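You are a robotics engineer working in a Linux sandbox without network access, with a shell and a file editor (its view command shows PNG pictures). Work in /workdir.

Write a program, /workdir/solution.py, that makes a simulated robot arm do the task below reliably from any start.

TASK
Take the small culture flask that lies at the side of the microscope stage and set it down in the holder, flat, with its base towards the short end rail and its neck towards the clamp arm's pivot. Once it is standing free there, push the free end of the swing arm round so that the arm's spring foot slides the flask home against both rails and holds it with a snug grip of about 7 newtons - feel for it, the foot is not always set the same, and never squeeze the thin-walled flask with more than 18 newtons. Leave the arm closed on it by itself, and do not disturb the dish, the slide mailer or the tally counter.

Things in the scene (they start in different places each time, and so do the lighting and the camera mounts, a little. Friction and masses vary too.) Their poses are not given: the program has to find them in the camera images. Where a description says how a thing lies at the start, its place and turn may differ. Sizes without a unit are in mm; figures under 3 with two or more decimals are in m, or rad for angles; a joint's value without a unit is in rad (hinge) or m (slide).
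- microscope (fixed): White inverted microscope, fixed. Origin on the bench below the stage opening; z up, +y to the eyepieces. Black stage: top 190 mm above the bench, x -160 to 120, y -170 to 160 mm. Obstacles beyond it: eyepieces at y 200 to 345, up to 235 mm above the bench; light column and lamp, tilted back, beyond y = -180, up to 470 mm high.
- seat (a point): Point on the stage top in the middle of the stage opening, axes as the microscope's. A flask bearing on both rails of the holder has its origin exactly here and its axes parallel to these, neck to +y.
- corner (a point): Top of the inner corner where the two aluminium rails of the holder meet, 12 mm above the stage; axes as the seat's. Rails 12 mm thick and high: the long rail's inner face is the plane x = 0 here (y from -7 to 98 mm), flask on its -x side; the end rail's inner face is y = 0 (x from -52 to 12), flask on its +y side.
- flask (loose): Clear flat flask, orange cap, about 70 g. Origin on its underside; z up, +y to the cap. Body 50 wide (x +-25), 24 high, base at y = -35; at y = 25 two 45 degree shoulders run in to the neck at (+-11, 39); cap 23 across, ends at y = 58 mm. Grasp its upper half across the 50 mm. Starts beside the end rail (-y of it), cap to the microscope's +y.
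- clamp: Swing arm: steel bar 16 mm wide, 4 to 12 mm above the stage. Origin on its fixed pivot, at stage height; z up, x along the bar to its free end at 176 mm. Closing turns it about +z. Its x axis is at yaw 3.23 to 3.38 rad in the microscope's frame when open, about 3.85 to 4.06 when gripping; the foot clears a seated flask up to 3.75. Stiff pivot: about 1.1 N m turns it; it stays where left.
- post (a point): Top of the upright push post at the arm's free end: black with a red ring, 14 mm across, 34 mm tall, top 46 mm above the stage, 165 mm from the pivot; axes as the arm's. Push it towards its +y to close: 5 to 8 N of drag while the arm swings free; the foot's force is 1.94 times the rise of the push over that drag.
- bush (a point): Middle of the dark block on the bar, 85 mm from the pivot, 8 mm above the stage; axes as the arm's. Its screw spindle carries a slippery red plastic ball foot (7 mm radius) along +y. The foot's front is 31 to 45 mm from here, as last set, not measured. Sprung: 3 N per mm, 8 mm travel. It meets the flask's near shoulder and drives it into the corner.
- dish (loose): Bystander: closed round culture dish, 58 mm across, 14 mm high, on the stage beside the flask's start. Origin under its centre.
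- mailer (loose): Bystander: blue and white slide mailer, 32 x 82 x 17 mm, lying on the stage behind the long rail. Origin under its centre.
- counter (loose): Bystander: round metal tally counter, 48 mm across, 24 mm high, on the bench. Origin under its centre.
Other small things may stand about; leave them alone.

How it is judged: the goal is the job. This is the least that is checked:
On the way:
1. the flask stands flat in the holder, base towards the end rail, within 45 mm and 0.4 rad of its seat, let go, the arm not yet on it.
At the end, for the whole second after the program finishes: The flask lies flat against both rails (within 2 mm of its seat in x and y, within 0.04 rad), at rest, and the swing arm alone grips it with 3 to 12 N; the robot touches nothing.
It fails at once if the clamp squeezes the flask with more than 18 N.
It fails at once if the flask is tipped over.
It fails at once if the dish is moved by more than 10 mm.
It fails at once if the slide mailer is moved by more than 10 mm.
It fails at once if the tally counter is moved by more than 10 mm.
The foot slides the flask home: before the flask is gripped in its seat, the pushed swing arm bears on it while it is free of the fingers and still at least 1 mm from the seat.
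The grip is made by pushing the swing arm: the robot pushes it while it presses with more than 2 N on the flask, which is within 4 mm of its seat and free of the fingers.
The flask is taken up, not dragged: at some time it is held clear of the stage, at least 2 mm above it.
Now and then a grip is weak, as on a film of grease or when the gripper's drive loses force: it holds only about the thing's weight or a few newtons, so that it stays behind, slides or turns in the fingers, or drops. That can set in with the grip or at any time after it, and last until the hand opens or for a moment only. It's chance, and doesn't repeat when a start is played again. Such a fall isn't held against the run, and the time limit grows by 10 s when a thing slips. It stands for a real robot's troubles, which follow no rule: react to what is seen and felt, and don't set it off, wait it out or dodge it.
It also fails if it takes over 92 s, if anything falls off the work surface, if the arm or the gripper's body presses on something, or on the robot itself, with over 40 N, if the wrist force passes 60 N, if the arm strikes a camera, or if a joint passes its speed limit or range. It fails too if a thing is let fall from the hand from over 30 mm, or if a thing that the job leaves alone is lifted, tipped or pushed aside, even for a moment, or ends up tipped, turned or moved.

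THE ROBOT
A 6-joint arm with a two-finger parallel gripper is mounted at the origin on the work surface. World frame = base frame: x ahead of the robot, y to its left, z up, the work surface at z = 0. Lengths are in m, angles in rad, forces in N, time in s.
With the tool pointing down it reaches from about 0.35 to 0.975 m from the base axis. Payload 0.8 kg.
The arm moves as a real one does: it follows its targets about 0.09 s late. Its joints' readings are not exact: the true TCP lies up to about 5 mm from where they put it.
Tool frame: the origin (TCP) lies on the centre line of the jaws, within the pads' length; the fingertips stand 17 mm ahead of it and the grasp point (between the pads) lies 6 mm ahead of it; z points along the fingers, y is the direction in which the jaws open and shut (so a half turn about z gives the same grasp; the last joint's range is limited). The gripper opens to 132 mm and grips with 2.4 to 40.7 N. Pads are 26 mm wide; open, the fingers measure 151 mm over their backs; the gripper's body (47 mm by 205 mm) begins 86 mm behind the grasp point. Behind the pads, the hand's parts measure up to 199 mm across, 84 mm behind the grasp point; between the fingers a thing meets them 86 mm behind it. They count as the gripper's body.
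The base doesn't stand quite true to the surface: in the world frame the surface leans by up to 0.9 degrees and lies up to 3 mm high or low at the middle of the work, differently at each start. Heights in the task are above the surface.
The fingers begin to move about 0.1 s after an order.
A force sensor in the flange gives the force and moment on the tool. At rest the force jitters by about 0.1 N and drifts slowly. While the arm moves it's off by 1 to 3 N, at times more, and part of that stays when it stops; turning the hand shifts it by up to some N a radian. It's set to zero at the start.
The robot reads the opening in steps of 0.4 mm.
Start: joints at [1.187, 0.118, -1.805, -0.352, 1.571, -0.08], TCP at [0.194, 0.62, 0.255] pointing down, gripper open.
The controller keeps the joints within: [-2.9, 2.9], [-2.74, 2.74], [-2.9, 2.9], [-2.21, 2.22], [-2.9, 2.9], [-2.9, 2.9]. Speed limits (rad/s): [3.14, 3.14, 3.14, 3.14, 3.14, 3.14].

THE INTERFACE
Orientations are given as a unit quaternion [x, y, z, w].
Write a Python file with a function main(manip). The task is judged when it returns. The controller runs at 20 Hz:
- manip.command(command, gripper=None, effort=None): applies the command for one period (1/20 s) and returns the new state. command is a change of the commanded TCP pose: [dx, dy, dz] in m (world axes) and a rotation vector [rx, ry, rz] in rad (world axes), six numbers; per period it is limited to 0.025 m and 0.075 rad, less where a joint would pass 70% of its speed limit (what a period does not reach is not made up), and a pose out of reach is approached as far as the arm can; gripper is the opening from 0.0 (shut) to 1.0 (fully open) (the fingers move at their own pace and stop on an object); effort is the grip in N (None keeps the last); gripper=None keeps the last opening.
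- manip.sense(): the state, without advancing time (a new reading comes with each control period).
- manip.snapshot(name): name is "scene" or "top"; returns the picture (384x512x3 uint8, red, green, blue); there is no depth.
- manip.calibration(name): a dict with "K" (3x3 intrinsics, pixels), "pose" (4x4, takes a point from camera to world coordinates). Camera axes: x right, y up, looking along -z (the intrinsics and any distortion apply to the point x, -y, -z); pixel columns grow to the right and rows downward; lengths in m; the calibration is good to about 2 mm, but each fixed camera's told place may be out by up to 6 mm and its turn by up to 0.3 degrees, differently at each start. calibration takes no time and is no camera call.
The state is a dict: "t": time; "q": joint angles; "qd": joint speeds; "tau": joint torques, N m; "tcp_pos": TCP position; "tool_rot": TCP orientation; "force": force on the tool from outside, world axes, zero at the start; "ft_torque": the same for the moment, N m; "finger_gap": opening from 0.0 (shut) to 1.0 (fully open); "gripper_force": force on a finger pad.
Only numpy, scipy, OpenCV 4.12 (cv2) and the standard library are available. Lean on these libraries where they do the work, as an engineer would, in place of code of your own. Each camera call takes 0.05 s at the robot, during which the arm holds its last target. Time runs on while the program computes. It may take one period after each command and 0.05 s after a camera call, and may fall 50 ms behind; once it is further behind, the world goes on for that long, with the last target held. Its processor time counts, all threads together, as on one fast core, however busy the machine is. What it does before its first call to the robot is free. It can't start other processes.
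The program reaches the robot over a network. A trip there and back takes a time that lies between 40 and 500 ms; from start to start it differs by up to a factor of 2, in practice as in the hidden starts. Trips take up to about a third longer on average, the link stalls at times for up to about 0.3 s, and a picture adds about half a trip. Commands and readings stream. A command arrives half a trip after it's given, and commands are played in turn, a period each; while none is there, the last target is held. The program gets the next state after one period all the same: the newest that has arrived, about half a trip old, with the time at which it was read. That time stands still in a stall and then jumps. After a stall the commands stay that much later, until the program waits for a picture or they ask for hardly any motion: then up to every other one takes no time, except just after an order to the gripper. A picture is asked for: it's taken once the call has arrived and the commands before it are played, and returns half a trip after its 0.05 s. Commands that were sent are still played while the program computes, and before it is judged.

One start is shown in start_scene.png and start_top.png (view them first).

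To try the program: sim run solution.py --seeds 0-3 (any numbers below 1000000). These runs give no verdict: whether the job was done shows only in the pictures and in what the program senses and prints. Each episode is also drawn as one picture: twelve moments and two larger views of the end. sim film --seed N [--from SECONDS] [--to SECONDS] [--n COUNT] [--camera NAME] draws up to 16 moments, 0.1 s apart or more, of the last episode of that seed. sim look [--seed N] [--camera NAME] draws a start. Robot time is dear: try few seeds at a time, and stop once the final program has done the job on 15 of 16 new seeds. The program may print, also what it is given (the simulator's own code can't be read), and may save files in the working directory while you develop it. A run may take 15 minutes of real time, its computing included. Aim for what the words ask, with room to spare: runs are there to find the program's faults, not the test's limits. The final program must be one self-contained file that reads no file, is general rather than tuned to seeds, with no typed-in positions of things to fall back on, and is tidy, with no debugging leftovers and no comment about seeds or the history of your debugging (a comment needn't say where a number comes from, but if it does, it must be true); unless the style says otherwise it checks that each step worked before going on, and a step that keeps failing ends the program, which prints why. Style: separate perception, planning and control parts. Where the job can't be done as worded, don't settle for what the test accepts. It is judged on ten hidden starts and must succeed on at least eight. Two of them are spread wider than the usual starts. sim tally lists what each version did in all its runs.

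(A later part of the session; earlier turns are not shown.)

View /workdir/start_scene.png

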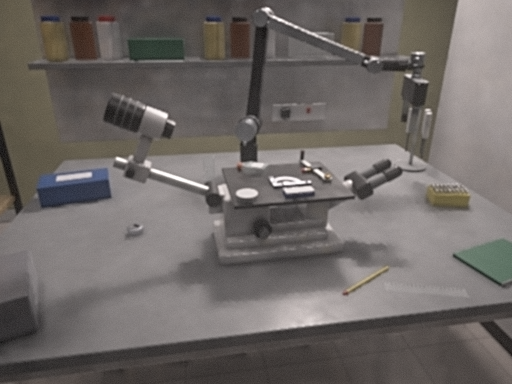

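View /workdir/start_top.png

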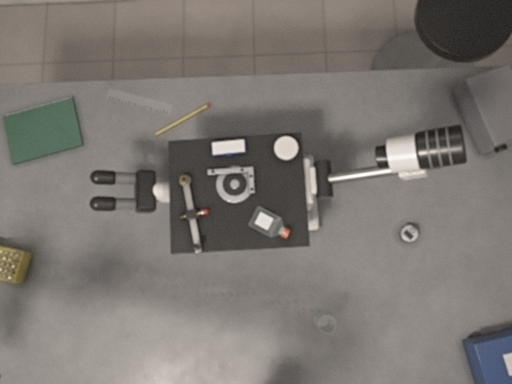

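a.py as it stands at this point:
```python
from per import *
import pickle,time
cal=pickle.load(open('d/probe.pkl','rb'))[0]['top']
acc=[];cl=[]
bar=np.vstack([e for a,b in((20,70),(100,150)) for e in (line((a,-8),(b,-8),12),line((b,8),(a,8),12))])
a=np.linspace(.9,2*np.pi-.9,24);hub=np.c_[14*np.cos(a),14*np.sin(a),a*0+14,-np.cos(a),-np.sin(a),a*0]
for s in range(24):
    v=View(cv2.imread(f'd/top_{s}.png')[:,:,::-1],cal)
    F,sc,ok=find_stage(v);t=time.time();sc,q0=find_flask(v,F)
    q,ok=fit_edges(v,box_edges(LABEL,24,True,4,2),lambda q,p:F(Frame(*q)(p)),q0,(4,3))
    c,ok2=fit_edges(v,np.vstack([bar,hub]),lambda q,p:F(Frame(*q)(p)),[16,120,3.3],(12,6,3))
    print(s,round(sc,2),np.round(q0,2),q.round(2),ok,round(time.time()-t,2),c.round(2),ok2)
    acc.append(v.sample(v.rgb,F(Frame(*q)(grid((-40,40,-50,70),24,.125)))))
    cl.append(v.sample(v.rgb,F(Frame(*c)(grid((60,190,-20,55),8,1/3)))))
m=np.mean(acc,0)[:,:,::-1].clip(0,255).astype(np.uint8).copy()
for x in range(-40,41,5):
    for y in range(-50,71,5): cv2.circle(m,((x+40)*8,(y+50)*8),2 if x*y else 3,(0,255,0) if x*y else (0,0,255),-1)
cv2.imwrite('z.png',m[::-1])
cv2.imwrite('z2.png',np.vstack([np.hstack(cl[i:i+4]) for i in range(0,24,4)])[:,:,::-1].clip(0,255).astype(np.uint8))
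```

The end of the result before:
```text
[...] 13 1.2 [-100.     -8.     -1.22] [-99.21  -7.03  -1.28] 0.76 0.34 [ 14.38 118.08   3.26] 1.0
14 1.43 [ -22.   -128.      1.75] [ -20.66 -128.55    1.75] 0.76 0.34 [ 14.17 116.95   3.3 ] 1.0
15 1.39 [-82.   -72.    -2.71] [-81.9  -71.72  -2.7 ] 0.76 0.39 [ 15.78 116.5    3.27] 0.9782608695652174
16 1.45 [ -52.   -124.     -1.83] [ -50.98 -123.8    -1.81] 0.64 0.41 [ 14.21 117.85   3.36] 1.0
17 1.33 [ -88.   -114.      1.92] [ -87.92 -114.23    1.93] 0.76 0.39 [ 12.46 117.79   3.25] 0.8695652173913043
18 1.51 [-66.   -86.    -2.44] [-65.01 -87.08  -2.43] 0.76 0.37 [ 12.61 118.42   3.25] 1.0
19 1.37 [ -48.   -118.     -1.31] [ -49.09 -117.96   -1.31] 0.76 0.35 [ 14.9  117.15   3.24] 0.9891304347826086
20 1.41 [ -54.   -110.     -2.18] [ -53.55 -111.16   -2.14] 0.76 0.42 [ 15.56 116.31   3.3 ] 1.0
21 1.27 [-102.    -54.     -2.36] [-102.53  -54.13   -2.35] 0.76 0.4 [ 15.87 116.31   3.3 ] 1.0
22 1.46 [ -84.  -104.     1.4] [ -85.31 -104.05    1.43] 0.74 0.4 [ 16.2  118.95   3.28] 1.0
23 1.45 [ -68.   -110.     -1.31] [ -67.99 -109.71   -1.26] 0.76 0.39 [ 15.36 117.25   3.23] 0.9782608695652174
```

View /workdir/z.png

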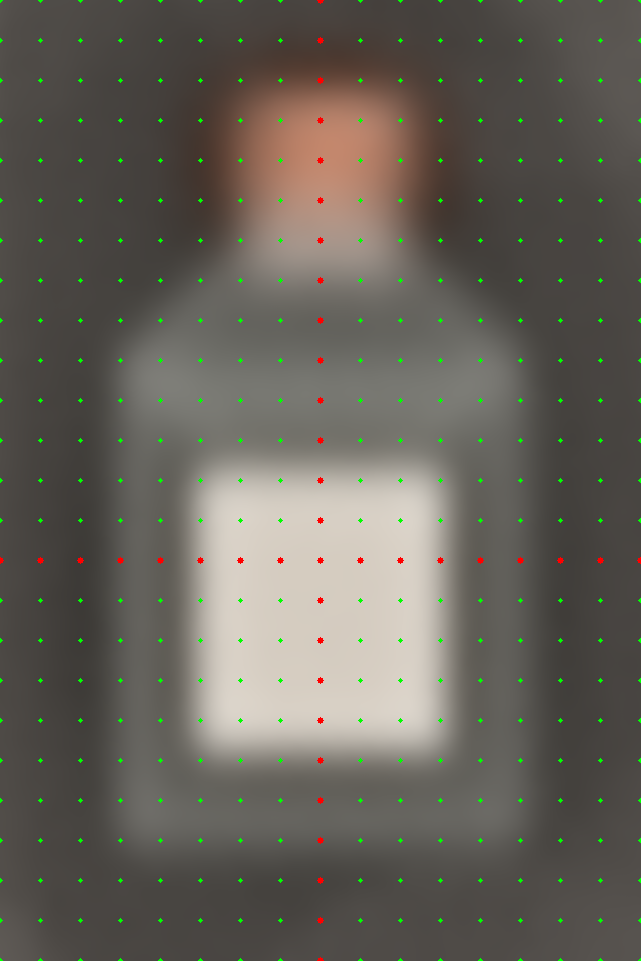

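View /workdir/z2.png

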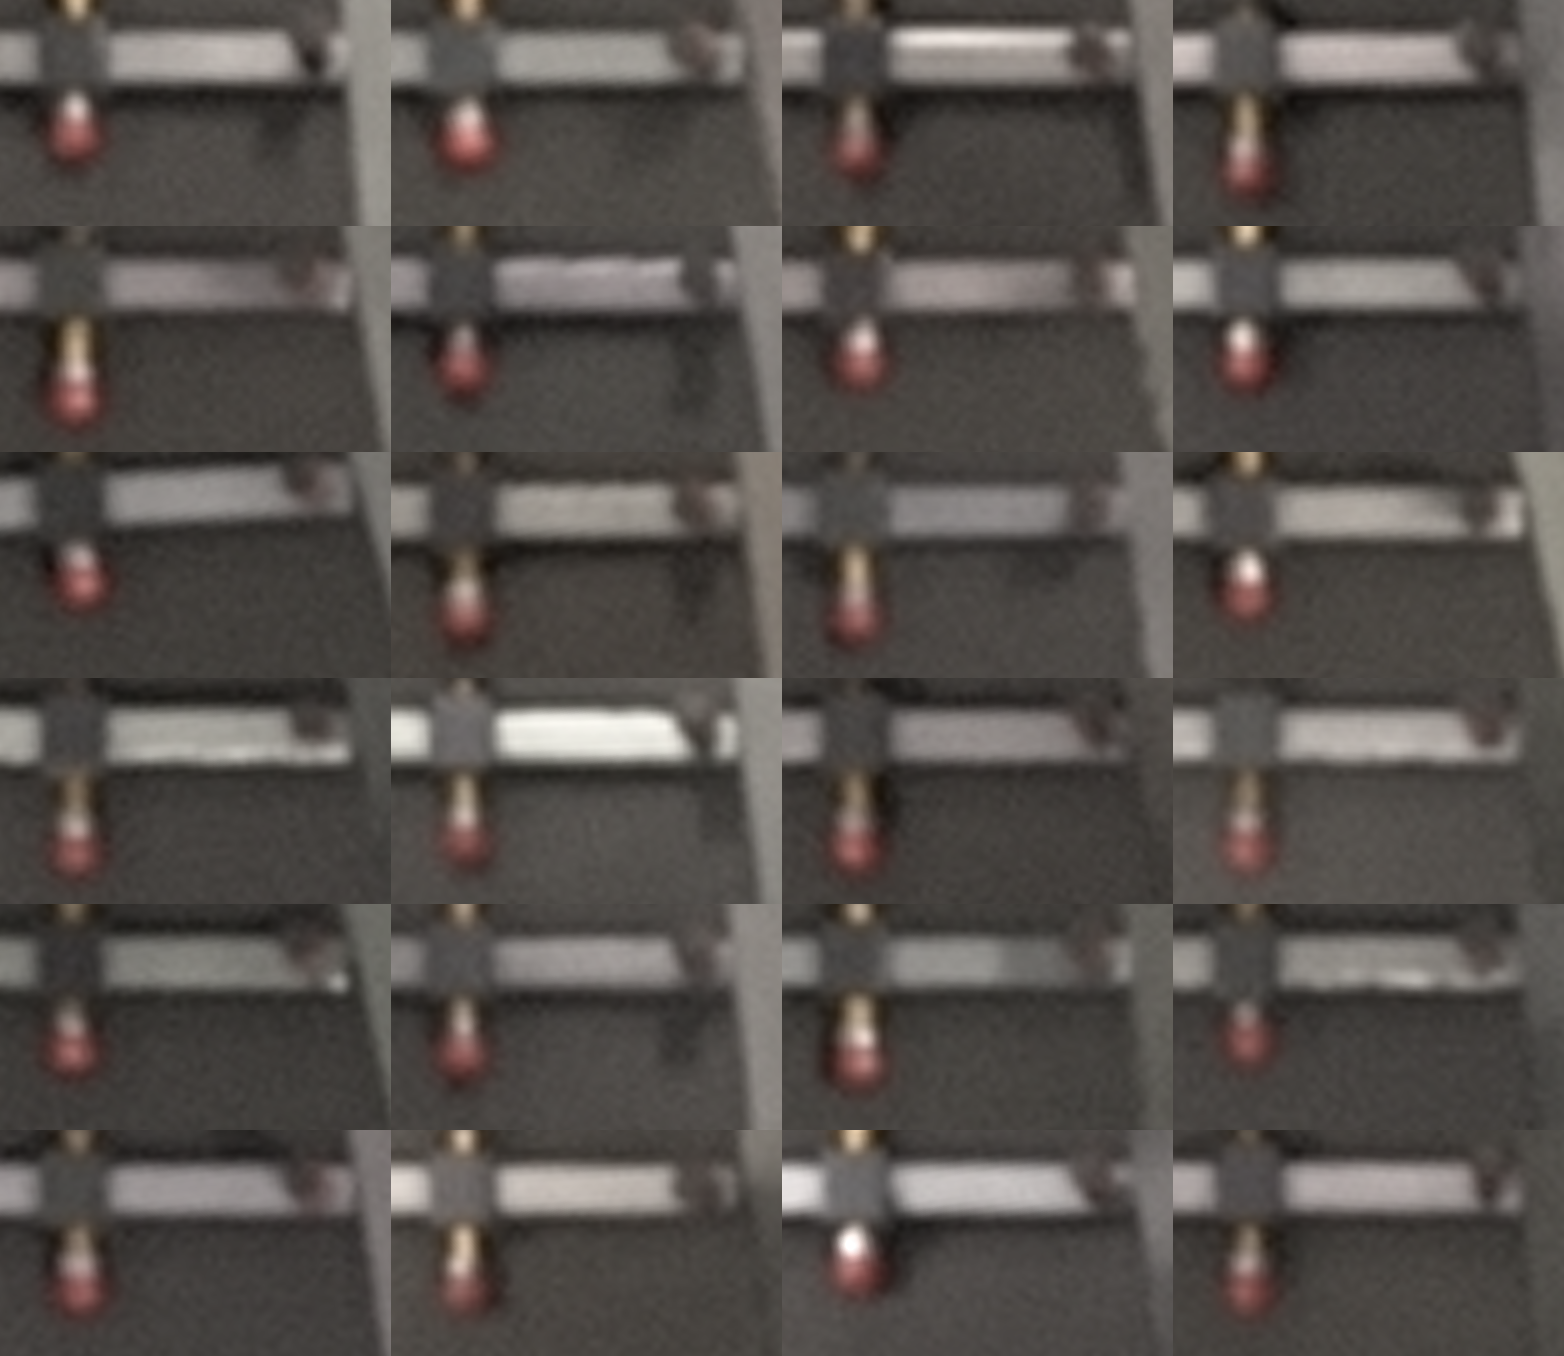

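```bash
cd /workdir; cat > solution.py <<'E'
"""Put the culture flask into the microscope's holder and clamp it with about 7 N.

The top camera gives the places of the stage, the flask and the swing arm. Touching the
stage and both rails ties those places to the robot's own readings. The flask is set down a
few millimetres short of its seat, and the swing arm is pushed until the push has risen
over the pivot's drag by the amount that means the wanted grip.

Lengths are in mm, angles in rad, forces in N and times in s.
"""
from collections import deque, namedtuple

import cv2
import numpy as np
from scipy import ndimage
from scipy.optimize import brentq, least_squares
from scipy.spatial.transform import Rotation

# Shapes of the things. A box is (x min, x max, y min, y max) in the thing's own frame.
STAGE_HEIGHT = 190.0
STAGE = (-160.0, 120.0, -170.0, 160.0)
LONG_RAIL = (25.0, 37.0, -42.0, 63.0)
END_RAIL = (-27.0, 37.0, -47.0, -35.0)
LENS_RADIUS = 12.0
RING_RADII = (29.0, 45.5)

FLASK_WIDTH = 50.0
FLASK_HEIGHT = 24.0
LABEL = (-16.0, 16.0, -24.0, 12.0)
CAP = (-11.0, 11.0, 45.0, 58.0)
CAP_CENTRE = (0.0, 51.5, 14.0)
SHOULDER_POINT = np.array([-25.0, 25.0, 0.0])
SHOULDER_NORMAL = np.array([-1.0, 1.0, 0.0]) / np.sqrt(2)

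BAR_TOP = 12.0
BAR_PARTS = ((14.0, 75.0, -8.0, 8.0), (95.0, 152.0, -8.0, 8.0))
HUB_RADIUS = 14.0
BUSH_ARM = 85.0
FOOT_RADIUS = 7.0
FOOT_HEIGHT = 8.0
FOOT_RATE = 3.0
POST_ARM = 165.0
POST_RADIUS = 7.0
LEVERAGE = POST_ARM / BUSH_ARM

# The robot.
PERIOD = 0.05
SERVO_LAG = 0.09
TIP_AHEAD = 17.0
FULL_OPENING = 132.0
FINGER_THICKNESS = 8.0
FINGER_HALF_WIDTH = 13.0

# How the job is done. Heights are those of the fingertips above the stage.
TRAVEL_HEIGHT = 75.0
HOVER_HEIGHT = 34.0
GRASP_HEIGHT = 14.5
PROBE_HEIGHT = 5.0
PUSH_HEIGHT = 28.0
LIFT = 23.0
GRASP_OPENING = 66.0
GRASP_EFFORT = 14.0
SET_DOWN = np.array([-4.0, 4.0, 0.0])
CLAMP_FORCE = 7.0
ATTEMPTS = 4

UP = np.array([0.0, 0.0, 1.0])


class Failure(Exception):
    """The job cannot go on; the message says why."""


class Frame:
    """A level coordinate frame: an origin and a yaw within a parent frame."""

    def __init__(self, x=0.0, y=0.0, yaw=0.0, z=0.0):
        self.origin = np.array([x, y, z], float)
        self.yaw = float(yaw)
        c, s = np.cos(yaw), np.sin(yaw)
        self.axes = np.array([[c, -s, 0.0], [s, c, 0.0], [0.0, 0.0, 1.0]])

    def __call__(self, points):
        """Take points from this frame to the parent frame."""
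        return np.asarray(points, float) @ self.axes.T + self.origin

    def local(self, points):
        """Take points from the parent frame to this frame."""
        return (np.asarray(points, float) - self.origin) @ self.axes

    def turned_to(self, yaw):
        x, y, z = self.origin
        return Frame(x, y, yaw, z)

    def shifted(self, offset):
        x, y, z = self(offset)
        return Frame(x, y, self.yaw, z)


def wrap(angle):
    return (angle + np.pi) % (2 * np.pi) - np.pi


# ----------------------------------------------------------------------------- perception

Clamp = namedtuple("Clamp", "frame foot")  # foot: from the bar's axis to the ball's centre


class View:
    """A calibrated picture that can be sampled at points in the world."""

    def __init__(self, picture, calibration):
        pose = np.array(calibration["pose"], float)
        self.centre = 1000 * pose[:3, 3]
        self._projection = (pose[:3, :3] * [1, -1, -1]) @ np.array(calibration["K"], float).T
        rgb = np.asarray(picture, np.float32)
        self.grey = rgb.mean(axis=2)
        self.log_grey = np.log(self.grey + 10)
        self.warmth = (rgb[..., 0] - rgb[..., 1]) / 50
        self.redness = (rgb[..., 0] - 2 * rgb[..., 1] + rgb[..., 2]) / 50

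    def sample(self, channel, points):
        projected = (points - self.centre) @ self._projection
        pixels = (projected[..., :2] / projected[..., 2:]).astype(np.float32)
        return cv2.remap(channel, pixels, None, cv2.INTER_CUBIC,
                         borderMode=cv2.BORDER_REPLICATE)


def grid(box, z, step):
    x, y = np.meshgrid(np.arange(box[0], box[1] + step / 2, step),
                       np.arange(box[2], box[3] + step / 2, step))
    return np.stack([x, y, np.full_like(x, z)], axis=-1)


def inside(points, box, margin=0.0):
    x, y = points[..., 0], points[..., 1]
    return ((x > box[0] - margin) & (x < box[1] + margin)
            & (y > box[2] - margin) & (y < box[3] + margin))


def contrast(high, low):
    """Kernel for the mean over one mask less the mean over another."""
    return (high / high.sum() - low / low.sum()).astype(np.float32)


def match(layers, points, pattern, size, yaws):
    """Best score and (x, y, yaw) of a pattern's kernels on layers sampled at a grid."""
    patch = grid((-size, size, -size, size), 0.0, points[0, 1, 0] - points[0, 0, 0])
    best = (-np.inf, None)
    for yaw in yaws:
        kernels = pattern(Frame(yaw=yaw).local(patch))
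        scores = sum(cv2.filter2D(layer, -1, kernel) for layer, kernel in zip(layers, kernels))
        _, score, _, (column, row) = cv2.minMaxLoc(scores)
        if score > best[0]:
            best = (score, [*points[row, column, :2], yaw])
    return best


def box_edges(box, z, step):
    """Points along a box's sides, short of its corners, and their inward normals."""
    x0, x1, y0, y1 = box
    corners = np.array([[x0, y0, z], [x1, y0, z], [x1, y1, z], [x0, y1, z]])
    points, normals = [], []
    for a, b in zip(corners, np.roll(corners, -1, axis=0)):
        length = np.linalg.norm(b - a)
        along = (b - a) / length
        side = np.linspace(a + 2 * step * along, b - 2 * step * along, int(length / step) - 3)
        points.append(side)
        normals.append(np.tile(np.cross(UP, along), (len(side), 1)))
    return np.vstack(points), np.vstack(normals)


def fit_edges(view, channel, points, normals, parent, pose, reaches):
    """Refine a pose until the model's edges, bright towards their normals, meet the picture's.

    Returns the frame and the share of edge points that agree with it.
    """
    for reach in reaches:
        placed = parent(Frame(*pose)(points))
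        across = parent(Frame(*pose)(points + normals)) - placed
        offsets = np.arange(-reach - 3, reach + 3.01, 0.25)
        profiles = view.sample(channel, placed[:, None] + offsets[:, None] * across[:, None])
        slopes = ndimage.gaussian_filter1d(profiles, 4, axis=1, order=1)
        slopes[:, abs(offsets) > reach] = -np.inf
        rays = placed + offsets[slopes.argmax(axis=1), None] * across - view.centre

        def misses(trial):
            model = parent(Frame(*trial)(points)) - view.centre
            return ((model - rays * model[:, 2:] / rays[:, 2:]) * across).sum(axis=1)

        fit = least_squares(misses, pose, loss="soft_l1", f_scale=0.5, x_scale="jac",
                            max_nfev=20)
        pose = fit.x
    return Frame(*pose), np.mean(abs(fit.fun) < 2.0)


def blob_centre(values, points):
    """Centre of the strongest patch of colour on a grid, or None if there is none."""
    if values.max() < 0.4:
        return None
    weights = values - 0.5 * values.max()
    patches, _ = ndimage.label(weights > 0)
    patch = patches == patches.flat[values.argmax()]
    return np.average(points[patch], axis=0, weights=weights[patch])


def stage_pattern(p):
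    radius = np.hypot(p[..., 0], p[..., 1])
    metal = (inside(p, LONG_RAIL) | inside(p, END_RAIL) | (radius < LENS_RADIUS)
             | ((radius > RING_RADII[0]) & (radius < RING_RADII[1])))
    top = inside(p, STAGE)
    return [contrast(metal, (radius < 65) & ~metal)
            + contrast(inside(p, STAGE, 15) & ~top, top & ~inside(p, STAGE, -15))]


def flask_pattern(p):
    return [contrast(inside(p, LABEL, -1), inside(p, LABEL, 8) & ~inside(p, LABEL, 2)),
            contrast(inside(p, CAP), inside(p, CAP, 10) & ~inside(p, CAP, 4))]


def clamp_pattern(p):
    """The swing arm, centred on its bush."""
    p = p + [BUSH_ARM, 0, 0]

    def metal(margin):
        return (inside(p, BAR_PARTS[0], margin) | inside(p, BAR_PARTS[1], margin)
                | (np.hypot(p[..., 0], p[..., 1]) < HUB_RADIUS + margin))

    return [contrast(metal(0), metal(9) & ~metal(1))]


def find_stage(view):
    """The seat's frame in the world, or None."""
    bench = grid((200, 1000, -500, 500), STAGE_HEIGHT, 5.0)
    score, pose = match([view.sample(view.log_grey, bench)], bench, stage_pattern, 240,
                        np.arange(-0.9, 0.91, 0.06))
    points, inward = box_edges(STAGE, 0.0, 5.0)
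    stage, support = fit_edges(view, view.grey, points, -inward, Frame(),
                               [*pose, STAGE_HEIGHT], (10, 4, 2.5))
    return stage if score > 0.4 and support > 0.6 else None


def find_flask(view, stage):
    """The flask's frame on the stage, from its white label and orange cap, or None."""
    top = grid(STAGE, FLASK_HEIGHT, 3.0)
    layers = [view.sample(view.log_grey, stage(top)),
              view.sample(view.warmth, stage(grid(STAGE, CAP_CENTRE[2], 3.0)))]
    score, pose = match(layers, top, flask_pattern, 72, np.arange(-np.pi, np.pi, np.pi / 36))
    flask, support = fit_edges(view, view.grey, *box_edges(LABEL, FLASK_HEIGHT, 2.0), stage,
                               pose, (4, 3))
    around_cap = flask(grid((-18, 18, -16, 16), 0.0, 1.0) + CAP_CENTRE)
    cap = blob_centre(view.sample(view.warmth, stage(around_cap)), around_cap)
    if cap is None or score < 0.6 or support < 0.6:
        return None
    label_centre = np.array([0.0, np.mean(LABEL[2:]), 0.0])
    label = flask(label_centre)
    yaw = wrap(np.arctan2(cap[1] - label[1], cap[0] - label[0]) - np.pi / 2)
    return Frame(label[0], label[1], yaw).shifted(-label_centre)


def find_clamp(view, stage):
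    """The swing arm's frame on the stage and how far its foot stands out, or None."""
    top = grid(STAGE, BAR_TOP, 3.0)
    score, pose = match([view.sample(view.log_grey, stage(top))], top, clamp_pattern, 111,
                        np.arange(3.0, 4.25, 0.04))
    pivot = Frame(*pose)([-BUSH_ARM, 0, 0])
    points, inward = map(np.vstack, zip(*(box_edges(part, BAR_TOP, 2.0) for part in BAR_PARTS)))
    visible = (points[:, 0] > BAR_PARTS[0][0]) & (points[:, 0] < BAR_PARTS[1][1])
    frame, support = fit_edges(view, view.log_grey, points[visible], inward[visible], stage,
                               [*pivot[:2], pose[2]], (5, 3))
    spindle = grid((BUSH_ARM - 11, BUSH_ARM + 11, 10, 48), FOOT_HEIGHT, 0.5)
    ball = blob_centre(view.sample(view.redness, stage(frame(spindle))), spindle)
    if ball is None or score < 0.15 or support < 0.6:
        return None
    return Clamp(frame.turned_to(frame.yaw % (2 * np.pi)), ball[1])


class Eyes:
    """Finds things with the top camera, in the frame of the stage."""

    def __init__(self, manip):
        self._manip = manip
        self._calibration = manip.calibration("top")
        self.look()
        self.stage = self._find("microscope stage", find_stage)

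    def look(self):
        """Take a fresh view: the mean of two pictures, for less noise."""
        pictures = [self._manip.snapshot("top") for _ in range(2)]
        self._view = View(np.mean(pictures, axis=0), self._calibration)

    def flask(self):
        return self._find("flask", find_flask, self.stage)

    def clamp(self):
        return self._find("swing arm", find_clamp, self.stage)

    def _find(self, name, finder, *args):
        for _ in range(ATTEMPTS):
            found = finder(self._view, *args)
            if found is not None:
                return found
            self.look()
        raise Failure(f"the {name} cannot be found in the pictures")


# ------------------------------------------------------------------------------- planning
# All poses are in the stage's frame. The hand's yaw is square to the way its jaws move.

def plan_hand_yaws(flask):
    """Hand yaws for taking and for setting down the flask, both within a quarter turn."""
    setting = -np.copysign(np.pi / 2, flask.yaw)
    return setting + flask.yaw, setting


def ready_for_clamp(flask):
    """Whether the flask stands in the holder where the foot can slide it home."""
    x, y, _ = flask.origin
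    return -9 < x < 0 and 0 < y < 8 and np.hypot(x, y) > 2.5 and abs(flask.yaw) < 0.12


def seated(flask):
    return max(abs(flask.origin)) < 2.0 and abs(flask.yaw) < 0.04


def foot_clearance(clamp, yaw):
    """Gap between the unloaded foot and a seated flask's shoulder at a swing arm yaw."""
    ball = clamp.frame.turned_to(yaw)([BUSH_ARM, clamp.foot, 0])
    return (ball - SHOULDER_POINT) @ SHOULDER_NORMAL - FOOT_RADIUS


def plan_contact_yaw(clamp):
    """Swing arm yaw at which the foot should begin to press on a seated flask."""
    return brentq(lambda yaw: foot_clearance(clamp, yaw), 3.3, 4.5)


def plan_push_point(clamp, yaw, standoff=0.0, height=PUSH_HEIGHT):
    """Place of the shut fingers behind the post, at a swing arm yaw."""
    behind = POST_RADIUS + FINGER_THICKNESS + standoff
    return clamp.frame.turned_to(yaw)([POST_ARM, -behind, height])


def pushed_yaw(clamp, tip):
    """Swing arm yaw when fingers at the given place bear on the post."""
    x, y, _ = tip - clamp.frame.origin
    return np.arctan2(y, x) % (2 * np.pi) + np.arctan2(POST_RADIUS + FINGER_THICKNESS, POST_ARM)


def estimate_grip(travel, push):
    """The foot's force, from the push on the post over the post's travel.

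    The push is level while the arm swings free and then rises at the spring's known rate,
    so the place of that knee tells how far the spring is compressed.
    """
    travel, push = np.asarray(travel), np.asarray(push)
    recent = travel > travel[-1] - 16
    travel, push = travel[recent] - travel[-1], push[recent]
    rate = FOOT_RATE / LEVERAGE ** 2
    depths = np.arange(0, 10, 0.1)
    drag = push - rate * np.maximum(0, travel + depths[:, None])
    return LEVERAGE * rate * depths[drag.var(axis=1).argmin()]


# -------------------------------------------------------------------------------- control

class Arm:
    """Moves the point between the fingertips, hand pointing down, in the stage's frame."""

    def __init__(self, manip, stage):
        self._manip = manip
        self._stage = stage
        self._forces = deque(maxlen=20)
        self._opening = FULL_OPENING
        self._state = manip.sense()
        self._stale = 0
        self.delay = self._measure_trip() + SERVO_LAG + PERIOD
        self.anchor()

    @property
    def tip(self):
        """Measured place of the fingertips."""
        ahead = Rotation.from_quat(self._state["tool_rot"]).apply(TIP_AHEAD * UP)
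        return self._stage.local(1000 * np.asarray(self._state["tcp_pos"]) + ahead)

    @property
    def target(self):
        """Commanded place of the fingertips."""
        return self._stage.local(self._position - TIP_AHEAD * UP)

    @property
    def yaw(self):
        """Commanded yaw of the hand."""
        x, y, _ = self._rotation.apply([1, 0, 0])
        return wrap(np.arctan2(y, x) - self._stage.yaw)

    @property
    def gap(self):
        return FULL_OPENING * self._state["finger_gap"]

    @property
    def stalled(self):
        """Whether readings have stopped coming."""
        return self._stale > 1

    def force(self, count):
        """Mean of the latest readings of the force on the hand."""
        return np.mean(list(self._forces)[-count:], axis=0) @ self._stage.axes

    def _measure_trip(self):
        """Round trip time of the link, from the time that pictures take."""
        times = []
        for _ in range(4):
            self._manip.snapshot("top")
            self._state = self._manip.command(np.zeros(6))
            times.append(self._state["t"])
        return float(np.clip((np.median(np.diff(times)) - 2 * PERIOD) / 1.5, 0.04, 0.7))

    def anchor(self):
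        """Take the resting arm's pose as the commanded one, which cannot be read."""
        self._position = 1000 * np.array(self._state["tcp_pos"], float)
        self._rotation = Rotation.from_quat(self._state["tool_rot"])

    def shift_stage(self, offset):
        self._stage = self._stage.shifted(offset)

    def step(self, tip=None, yaw=None):
        """Spend one period, with a new target place and yaw if they are given."""
        shift, turn = np.zeros(3), np.zeros(3)
        if tip is not None:
            shift = self._stage(tip) + TIP_AHEAD * UP - self._position
        if yaw is not None:
            goal = Rotation.from_euler("xz", [np.pi, yaw + self._stage.yaw])
            turn = (goal * self._rotation.inv()).as_rotvec()
        self._position = self._position + shift
        self._rotation = Rotation.from_rotvec(turn) * self._rotation
        state = self._manip.command(np.r_[shift / 1000, turn], self._opening / FULL_OPENING,
                                    GRASP_EFFORT)
        self._stale = 0 if state["t"] > self._state["t"] else self._stale + 1
        if not self._stale:
            self._forces.append(np.array(state["force"], float))
        self._state = state

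    def wait(self, seconds):
        for _ in range(int(np.ceil(seconds / PERIOD))):
            self.step()

    def settle(self, calm=0.2):
        """Wait until the fingertips have stood still for a while."""
        self.wait(self.delay)
        places = deque(maxlen=round(calm / PERIOD))
        for _ in range(40):
            self.step()
            if not self._stale:
                places.append(self.tip)
            if len(places) == places.maxlen and np.ptp(places, axis=0).max() < 0.2:
                return

    def open_to(self, opening):
        """Order a finger opening; it goes out with the next step."""
        self._opening = opening

    def move(self, tip, yaw=None, speed=350.0, stop=None):
        """Go smoothly in a straight line. Returns False if stop() cut the move short."""
        start, start_yaw = self.target, self.yaw
        shift = np.asarray(tip, float) - start
        turn = 0.0 if yaw is None else yaw - start_yaw
        distance = np.linalg.norm(shift)
        duration = max(np.pi / 2 * max(distance / speed, abs(turn) / 1.35),
                       np.sqrt(distance / 150), 0.2)
        for phase in np.linspace(0, np.pi, int(np.ceil(duration / PERIOD)) + 1)[1:]:
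            share = (1 - np.cos(phase)) / 2
            self.step(start + share * shift, start_yaw + share * turn)
            if stop is not None and stop():
                return False
        return True

    def move_to_height(self, height, **options):
        return self.move([*self.target[:2], height], **options)

    def feel(self, direction, distance, threshold=3.0, overrun=2.2):
        """Creep along a direction until something resists; returns where, or None.

        The speed is such that the target runs on by about `overrun` before the touch is known.
        """
        direction = np.asarray(direction, float)
        start, gone = self.target, 0.0
        free = deque([self.force(6) @ direction] * 20, maxlen=20)
        while gone < distance:
            if not self.stalled:
                gone = min(distance, gone + overrun / self.delay * PERIOD)
            self.step(start + gone * direction)
            level = np.median(free)
            free.append(self.force(2) @ direction)
            if level - free[-1] > threshold or gone == distance:
                self.wait(self.delay + 0.1)
                if level - self.force(3) @ direction > threshold:
                    return self.tip
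        return None


def register_stage(arm):
    """Touch the stage and both rails from inside the holder to correct the stage's frame."""
    arm.open_to(0.0)
    arm.move([0.0, 30.0, 16.0])
    arm.settle(calm=0.4)
    arm.anchor()
    arm.move(arm.target, np.copysign(np.pi / 2, arm.yaw))
    at_long_rail = LONG_RAIL[0] - FINGER_THICKNESS
    at_end_rail = END_RAIL[3] + FINGER_HALF_WIDTH

    def touch(name, axis, sense, expected):
        direction = np.eye(3)[axis]
        arm.settle()
        place = arm.feel(sense * direction, 34.0)
        if place is None:
            raise Failure(f"the {name} was not felt where it was seen")
        arm.shift_stage((place[axis] - expected) * direction)

    touch("stage", 2, -1, 0.0)
    arm.move([2.0, 30.0, PROBE_HEIGHT])
    touch("long rail", 0, 1, at_long_rail)
    arm.move([at_long_rail - 6, 30.0, PROBE_HEIGHT])
    arm.move([at_long_rail - 6, at_end_rail + 15, PROBE_HEIGHT], speed=80.0)
    touch("end rail", 1, -1, at_end_rail)
    arm.move([at_long_rail - 8, at_end_rail + 6, PROBE_HEIGHT])


def holding_flask(arm):
    return abs(arm.gap - FLASK_WIDTH) < 5.0


def transfer_flask(arm, flask):
    """Take the flask up and set it down in the holder. Returns what went wrong, or None."""
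    taking_yaw, setting_yaw = plan_hand_yaws(flask)
    arm.open_to(GRASP_OPENING)
    arm.move(flask.origin + TRAVEL_HEIGHT * UP, taking_yaw)
    arm.move_to_height(HOVER_HEIGHT)
    arm.settle()
    if arm.feel(-UP, HOVER_HEIGHT - GRASP_HEIGHT, threshold=4.0, overrun=4.0) is not None:
        if arm.tip[2] > FLASK_HEIGHT - 5:
            return "the fingers met something on the way down"
        arm.move_to_height(arm.tip[2] + 1)
    arm.open_to(0.0)
    arm.wait(arm.delay + 0.5)
    if not holding_flask(arm):
        return "the fingers did not close on the flask's sides"

    def lost():
        return not holding_flask(arm)

    height = arm.target[2]
    if not (arm.move_to_height(height + LIFT, speed=60.0, stop=lost)
            and arm.move(SET_DOWN + (height + LIFT) * UP, setting_yaw, speed=160.0, stop=lost)):
        return "the flask slipped out of the fingers"
    arm.settle()
    if lost():
        return "the flask slipped out of the fingers"
    if arm.feel(-UP, LIFT + 6, overrun=2.8) is None:
        return "the flask was not felt to land"
    arm.move_to_height(arm.tip[2])
    return None


def let_go(arm):
    arm.open_to(max(GRASP_OPENING, arm.gap + 6))
    arm.wait(arm.delay + 0.4)


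def park(arm, clamp):
    """Stand clear of the camera's view of the stage, behind the open swing arm's post."""
    arm.move_to_height(TRAVEL_HEIGHT)
    arm.move([STAGE[0] + 50, STAGE[3] + 40, TRAVEL_HEIGHT], clamp.frame.yaw - np.pi)


def approach_post(arm, clamp):
    """Lower the shut fingers behind the post."""
    yaw, standoff = clamp.frame.yaw, 9.0
    arm.open_to(0.0)
    arm.move(plan_push_point(clamp, yaw, standoff, TRAVEL_HEIGHT), yaw - np.pi)
    arm.move_to_height(PUSH_HEIGHT + 24)
    arm.settle()
    if arm.feel(-UP, 24.0, threshold=5.0, overrun=5.0) is not None:
        raise Failure("the fingers met something on the way down behind the post")


def push_clamp(arm, clamp):
    """Swing the arm nearly shut, then push on slowly by feel. Returns the grip felt."""
    contact = plan_contact_yaw(clamp)
    start = pushed_yaw(clamp, arm.target)
    slow_from = max(contact - 24 / POST_ARM, start)
    steps = int(np.pi / 2 * (slow_from - start) * POST_ARM / 45.0 / PERIOD) + 2
    for phase in np.linspace(0, np.pi, steps):
        yaw = start + (slow_from - start) * (1 - np.cos(phase)) / 2
        arm.step(plan_push_point(clamp, yaw), yaw - np.pi)

    # From here the hand keeps its yaw, because turning it shifts the force reading.
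    travel, push, grip = [], [], 0.0
    speed = min(4.5, 1.2 / arm.delay)
    still_to_come = speed * arm.delay * FOOT_RATE / LEVERAGE
    while grip + still_to_come < CLAMP_FORCE and (yaw - contact) * POST_ARM < 18:
        if not arm.stalled:
            yaw += speed * PERIOD / POST_ARM
        arm.step(plan_push_point(clamp, yaw))
        reached = pushed_yaw(clamp, arm.tip)
        travel.append((reached - contact) * POST_ARM)
        push.append(-Frame(yaw=reached).local(arm.force(1))[1])
        if travel[-1] > -2:
            grip = estimate_grip(travel, push)
        if travel[-1] > 9:
            break
    arm.wait(arm.delay + 0.2)
    arm.move(plan_push_point(clamp, yaw, standoff=16.0), speed=40.0)
    return grip + still_to_come


# -------------------------------------------------------------------------------- the job

def load_holder(arm, eyes, flask, clamp):
    for _ in range(ATTEMPTS):
        trouble = transfer_flask(arm, flask)
        let_go(arm)
        park(arm, clamp)
        eyes.look()
        flask = eyes.flask()
        if ready_for_clamp(flask):
            return
        print(f"The flask is not in place: {trouble or 'it shifted on the way'}.")
    raise Failure("the flask could not be set down in the holder")


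def close_clamp(arm, eyes, clamp):
    approach_post(arm, clamp)
    grip = push_clamp(arm, clamp)
    park(arm, clamp)
    eyes.look()
    eyes.clamp()
    if not seated(eyes.flask()):
        raise Failure("the flask is not seated")
    print(f"Done: the flask is seated and gripped with about {grip:.1f} N.")


def main(manip):
    try:
        eyes = Eyes(manip)
        flask, clamp = eyes.flask(), eyes.clamp()
        arm = Arm(manip, eyes.stage)
        arm.move_to_height(TRAVEL_HEIGHT + 25)
        arm.move([0.0, 30.0, TRAVEL_HEIGHT], plan_hand_yaws(flask)[1], speed=420.0)
        register_stage(arm)
        arm.move_to_height(TRAVEL_HEIGHT)
        load_holder(arm, eyes, flask, clamp)
        close_clamp(arm, eyes, clamp)
    except Failure as failure:
        print(f"Stopped: {failure}.")
E
cat > tail.py <<'E'

import pickle,time,os
_main=main
class Rec:
    def __init__(s,m): s.m=m;s.log=[];s.ims=[];s.tag='';s.arm=None;s.t=0;s.curves=[]
    def command(s,*a,**k):
        r=s.m.command(*a,**k);s.t=r['t']
        s.log.append(dict(r,tag=s.tag,tip=s.arm.tip if s.arm else None,tgt=s.arm.target if s.arm else None));return r
    def sense(s): return s.m.sense()
    def calibration(s,n): return s.m.calibration(n)
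    def snapshot(s,n):
        p=s.m.snapshot(n);s.ims.append((s.t,p));return p
def main(m):
    rec=Rec(m);G=globals();np.set_printoptions(precision=2,suppress=True)
    Frame.__repr__=lambda f:f'{f.origin} {f.yaw:.3f}'
    first=[]
    def wrapf(n,show=True):
        f=G[n]
        def g(*a,**k):
            rec.tag=n
            if isinstance(a[0],Arm): rec.arm=a[0]
            r=f(*a,**k);x=''
            if n=='find_clamp' and r:
                first.append(r);c=first[0]
                x=f'seen grip {-3*foot_clearance(Clamp(r.frame,c.foot),r.frame.yaw):.1f} spring {3*(c.foot-r.foot):.1f}' if len(first)>1 else f'contact {plan_contact_yaw(r):.3f}'
            if n=='register_stage': x=f'{rec.arm._stage} delay {rec.arm.delay:.2f}'
            if n=='push_clamp' and rec.curves: x=f'travel {rec.curves[-1][0][-1]:.1f} knee {rec.curves[-1][0][-1]-eg(*rec.curves[-1])*LEVERAGE/3:.1f}'
            if show: print(f'{rec.t:.1f}',n,(r.frame,round(float(r.foot),1)) if n=='find_clamp' and r else r,x)
            return r
        G[n]=g
    for n in 'find_stage find_flask find_clamp register_stage transfer_flask push_clamp'.split(): wrapf(n)
    for n in 'park let_go approach_post'.split(): wrapf(n,False)
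    eg=estimate_grip
    def e2(t,p):
        if not rec.curves or rec.curves[-1][0] is not t: rec.curves.append((t,p))
        return eg(t,p)
    G['estimate_grip']=e2
    try: _main(rec)
    finally:
        fn=f'd/run_{int(m.calibration("top")["pose"][0,3]*1e6)}.pkl';print(fn)
        pickle.dump((m.calibration('top'),rec.log,rec.ims,rec.curves),open(fn,'wb'))
E
cat > a.py <<'E'
from solution import *
import pickle,time
cal=pickle.load(open('d/probe.pkl','rb'))[0]['top']
np.set_printoptions(precision=1,suppress=True)
Frame.__repr__=lambda f:f'{f.origin} {f.yaw:.3f}'
for s in range(24):
    v=View(cv2.imread(f'd/top_{s}.png')[:,:,::-1],cal);t=time.time()
    F=find_stage(v);print(s,F,find_flask(v,F),find_clamp(v,F),round(time.time()-t,2))
E
python3 a.py
```

```text
0 [599.7  89.5 190.4] -0.121 [-99.8 -97.    0. ] -0.848 Clamp(frame=[ 14.5 118.    0. ] 3.227, foot=np.float64(25.279687822030564)) 0.37
1 [672.1  76.6 163.4] 0.120 [-78.6 -96.4   0. ] -1.411 Clamp(frame=[ 16.  118.2   0. ] 3.337, foot=np.float64(28.30103508920034)) 0.36
2 [646.6 -52.6 163.5] -0.122 [ -31.6 -125.4    0. ] 1.449 Clamp(frame=[ 16.1 118.2   0. ] 3.274, foot=np.float64(32.26622975204785)) 0.29
3 [676.8 -15.3 174.7] -0.010 [ -70.4 -103.3    0. ] 2.478 Clamp(frame=[ 14.6 118.1   0. ] 3.229, foot=np.float64(37.70860097142772)) 0.31
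4 [640.1 -15.1 153.8] -0.123 [-89.4 -23.3   0. ] 1.536 Clamp(frame=[ 15.5 118.4   0. ] 3.328, foot=np.float64(38.15449195168376)) 0.32
5 [570.7   4.  176.4] -0.049 [-93.9 -19.7   0. ] 0.904 Clamp(frame=[ 14.8 117.7   0. ] 3.308, foot=np.float64(27.506809290910066)) 0.29
6 [ 623.3 -115.1  178.8] -0.049 [ -34.4 -107.6    0. ] -1.834 Clamp(frame=[ 14.2 117.9   0. ] 3.321, foot=np.float64(26.608445568884353)) 0.28
7 [632.8  27.5 179. ] -0.099 [ -31.4 -111.4    0. ] 0.942 Clamp(frame=[ 15.7 118.2   0. ] 3.254, foot=np.float64(26.926220807623643)) 0.29
8 [642.9  66.1 186. ] 0.033 [ -63.2 -131.8    0. ] 1.555 Clamp(frame=[ 15.2 117.2   0. ] 3.368, foot=np.float64(27.44392561062763)) 0.28
9 [663.4 -37.4 159.1] 0.083 [-100.6    0.5    0. ] 2.541 Clamp(frame=[ 15.6 118.4   0. ] 3.266, foot=np.float64(35.8241759956902)) 0.3
10 [620.2 -91.6 167.3] -0.122 [-101.5  -37.4    0. ] 2.469 Clamp(frame=[ 13.6 117.    0. ] 3.266, foot=np.float64(36.07713873403276)) 0.3
11 [ 563.8 -134.1  156.6] -0.111 [-94.9 -78.5   0. ] 2.262 Clamp(frame=[ 15.6 118.6   0. ] 3.371, foot=np.float64(28.644762726459412)) 0.4
12 [587.1   2.7 177.6] -0.094 [ -71.1 -121.8    0. ] -1.249 Clamp(frame=[ 15.2 116.9   0. ] 3.332, foot=np.float64(38.91889853813069)) 0.33
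13 [655.6  98.6 178.5] -0.054 [-101.4   -7.     0. ] -1.247 Clamp(frame=[ 15.  118.4   0. ] 3.266, foot=np.float64(34.76538132669373)) 0.29
14 [571.6  96.7 185.6] 0.059 [ -21.1 -128.6    0. ] 1.766 Clamp(frame=[ 14.  116.9   0. ] 3.302, foot=np.float64(37.0669145364218)) 0.29
15 [585.4 100.  173. ] -0.132 [-81.3 -72.2   0. ] -2.692 Clamp(frame=[ 15.9 116.    0. ] 3.274, foot=np.float64(36.87311261500438)) 0.31
16 [585.3  37.8 157.9] -0.023 [ -53.6 -123.8    0. ] -1.837 Clamp(frame=[ 15.2 118.3   0. ] 3.365, foot=np.float64(29.534150883706406)) 0.29
17 [609.2  13.6 186.1] -0.056 [ -88.3 -114.1    0. ] 1.912 Clamp(frame=[ 14.2 117.8   0. ] 3.251, foot=np.float64(30.434560038931544)) 0.29
18 [668.3  25.1 165.2] -0.129 [-66.9 -85.2   0. ] -2.451 Clamp(frame=[ 14.  118.2   0. ] 3.247, foot=np.float64(33.38160925448969)) 0.33
19 [619.1  61.9 172.5] -0.114 [ -48.7 -117.8    0. ] -1.338 Clamp(frame=[ 15.  117.1   0. ] 3.237, foot=np.float64(26.12816533508421)) 0.47
20 [694.6 -31.8 178.6] -0.002 [ -56.  -109.7    0. ] -2.157 Clamp(frame=[ 15.1 116.5   0. ] 3.302, foot=np.float64(33.980965795299774)) 0.44
21 [670.5 -71.6 188.6] -0.095 [-102.3  -54.4    0. ] -2.334 Clamp(frame=[ 15.7 116.1   0. ] 3.302, foot=np.float64(33.940765053938)) 0.47
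22 [591.6  20.2 192.1] 0.038 [ -82.6 -104.3    0. ] 1.417 Clamp(frame=[ 15.2 118.5   0. ] 3.283, foot=np.float64(27.282373938596848)) 0.47
23 [535.4  94.3 168.9] -0.120 [ -67.6 -109.5    0. ] -1.285 Clamp(frame=[ 14.8 117.3   0. ] 3.233, foot=np.float64(33.568555919987425)) 0.31
```

```bash
cd /workdir; python3 - <<'E'
s=open('solution.py').read()
s=s.replace('''    arm.move([0.0, 30.0, 16.0])
    arm.settle(calm=0.4)
    arm.anchor()
    arm.move(arm.target, np.copysign(np.pi / 2, arm.yaw))
''','''    arm.settle(calm=0.4)
    arm.anchor()
    arm.move([0.0, 30.0, 16.0], np.copysign(np.pi / 2, arm.yaw))
''')
open('solution.py','w').write(s)
E
cat solution.py tail.py > dev.py; sim run dev.py --seeds 0-1
```

```text
seed 0: ran (33.06 s, 0.47 s of it while the program computed)
  peaks (forces smoothed over 0.04 s; joint_speed as a share of its limit): {'wrist_N': 13.7, 'joint_speed': 0.55}
  printed:
    0.0 find_stage [599.7   89.53 190.39] -0.120 
    0.0 find_flask [-99.9  -97.01   0.  ] -0.848 
    0.0 find_clamp ([ 14.59 117.98   0.  ] 3.227, 25.3) contact 3.991
    15.7 register_stage None [596.48  86.79 197.07] -0.120 delay 0.20
    26.9 transfer_flask None 
    29.9 find_flask None 
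    29.9 find_flask None 
    29.9 find_flask None 
    29.9 find_flask None 
    Stopped: the flask cannot be found in the pictures.
    d/run_358958.pkl
seed 1: ran (53.28 s, 0.41 s of it while the program computed)
  peaks (forces smoothed over 0.04 s; joint_speed as a share of its limit): {'wrist_N': 13.89, 'joint_speed': 0.53}
  printed:
    0.0 find_stage [668.01  91.73 181.89] 0.108 
    0.0 find_flask [-78.39 -96.42   0.  ] -1.414 
    0.0 find_clamp ([ 16.15 118.15   0.  ] 3.336, 28.4) contact 3.943
    16.9 register_stage None [674.69  80.91 191.32] 0.108 delay 0.20
    29.1 transfer_flask None 
    32.0 find_flask [-3.54  3.42  0.  ] 0.016 
    49.7 push_clamp 5.841663636363638 travel 5.6 knee 2.7
    51.4 find_clamp ([ 15.56 119.     0.  ] 4.004, 26.4) seen grip 12.1 spring 6.0
    51.4 find_flask [0.24 0.25 0.  ] -0.006 
    Done: the flask is seated and gripped with about 5.8 N.
    d/run_357265.pkl
seed 0 drawn, picture: /workdir/pics/film_3_0.png
seed 1 drawn, picture: /workdir/pics/film_3_1.png
2 run
```

```bash
cd /workdir; cat > v.py <<'E'
import sys,pickle
from solution import *
def plot(xs,ys,xr,yr,w=800,h=400):
    im=np.full((h,w,3),255,np.uint8)
    X=lambda x:(np.asarray(x)-xr[0])/(xr[1]-xr[0])*w;Y=lambda y:h-(np.asarray(y)-yr[0])/(yr[1]-yr[0])*h
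    for y in range(int(yr[0]),int(yr[1])+1,2): cv2.line(im,(0,int(Y(y))),(w,int(Y(y))),(220,)*3);cv2.putText(im,str(y),(0,int(Y(y))),0,.4,0)
    for x in range(int(xr[0]),int(xr[1])+1,5): cv2.line(im,(int(X(x)),0),(int(X(x)),h),(220,)*3);cv2.putText(im,str(x),(int(X(x)),h-3),0,.4,0)
    for y,c in zip(ys,[(0,0,255),(0,160,0),(255,0,0)]): cv2.polylines(im,[np.c_[X(xs),Y(y)].astype(np.int32)],False,c)
    return im
rows=[]
for n in sys.argv[1:]:
    cal,log,ims,cur=pickle.load(open(f'd/run_{n}.pkl','rb'))
    F=find_stage(View(ims[0][1],cal));ts=sorted({t for t,_ in ims if t>3});r=[]
    for t in (ts[0],ts[-1]):
        v=View(np.mean([p for u,p in ims if u==t],0),cal)
        r.append(v.sample(v.rgb,F(grid((-130,69.6,-60,139.6),12,.5)))[::-1,:,::-1].clip(0,255).astype(np.uint8))
    r.append(plot(cur[0][0],[cur[0][1]],(-30,15),(-4,20)) if cur else np.zeros((400,800,3),np.uint8))
    rows.append(np.hstack(r))
    if len(sys.argv)<4: rows.append(plot([s['t'] for s in log],np.array([s['force'] for s in log]).T,(0,60),(-16,16),1600))
cv2.imwrite('z.png',np.vstack(rows))
E
python3 v.py 358958 357265
```

View /workdir/z.png

```text
Traceback (most recent call last):
  File "/workdir/v.py", line 16, in <module>
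    r.append(v.sample(v.rgb,F(grid((-130,69.6,-60,139.6),12,.5)))[::-1,:,::-1].clip(0,255).astype(np.uint8))
                      ^^^^^
AttributeError: 'View' object has no attribute 'rgb'
```

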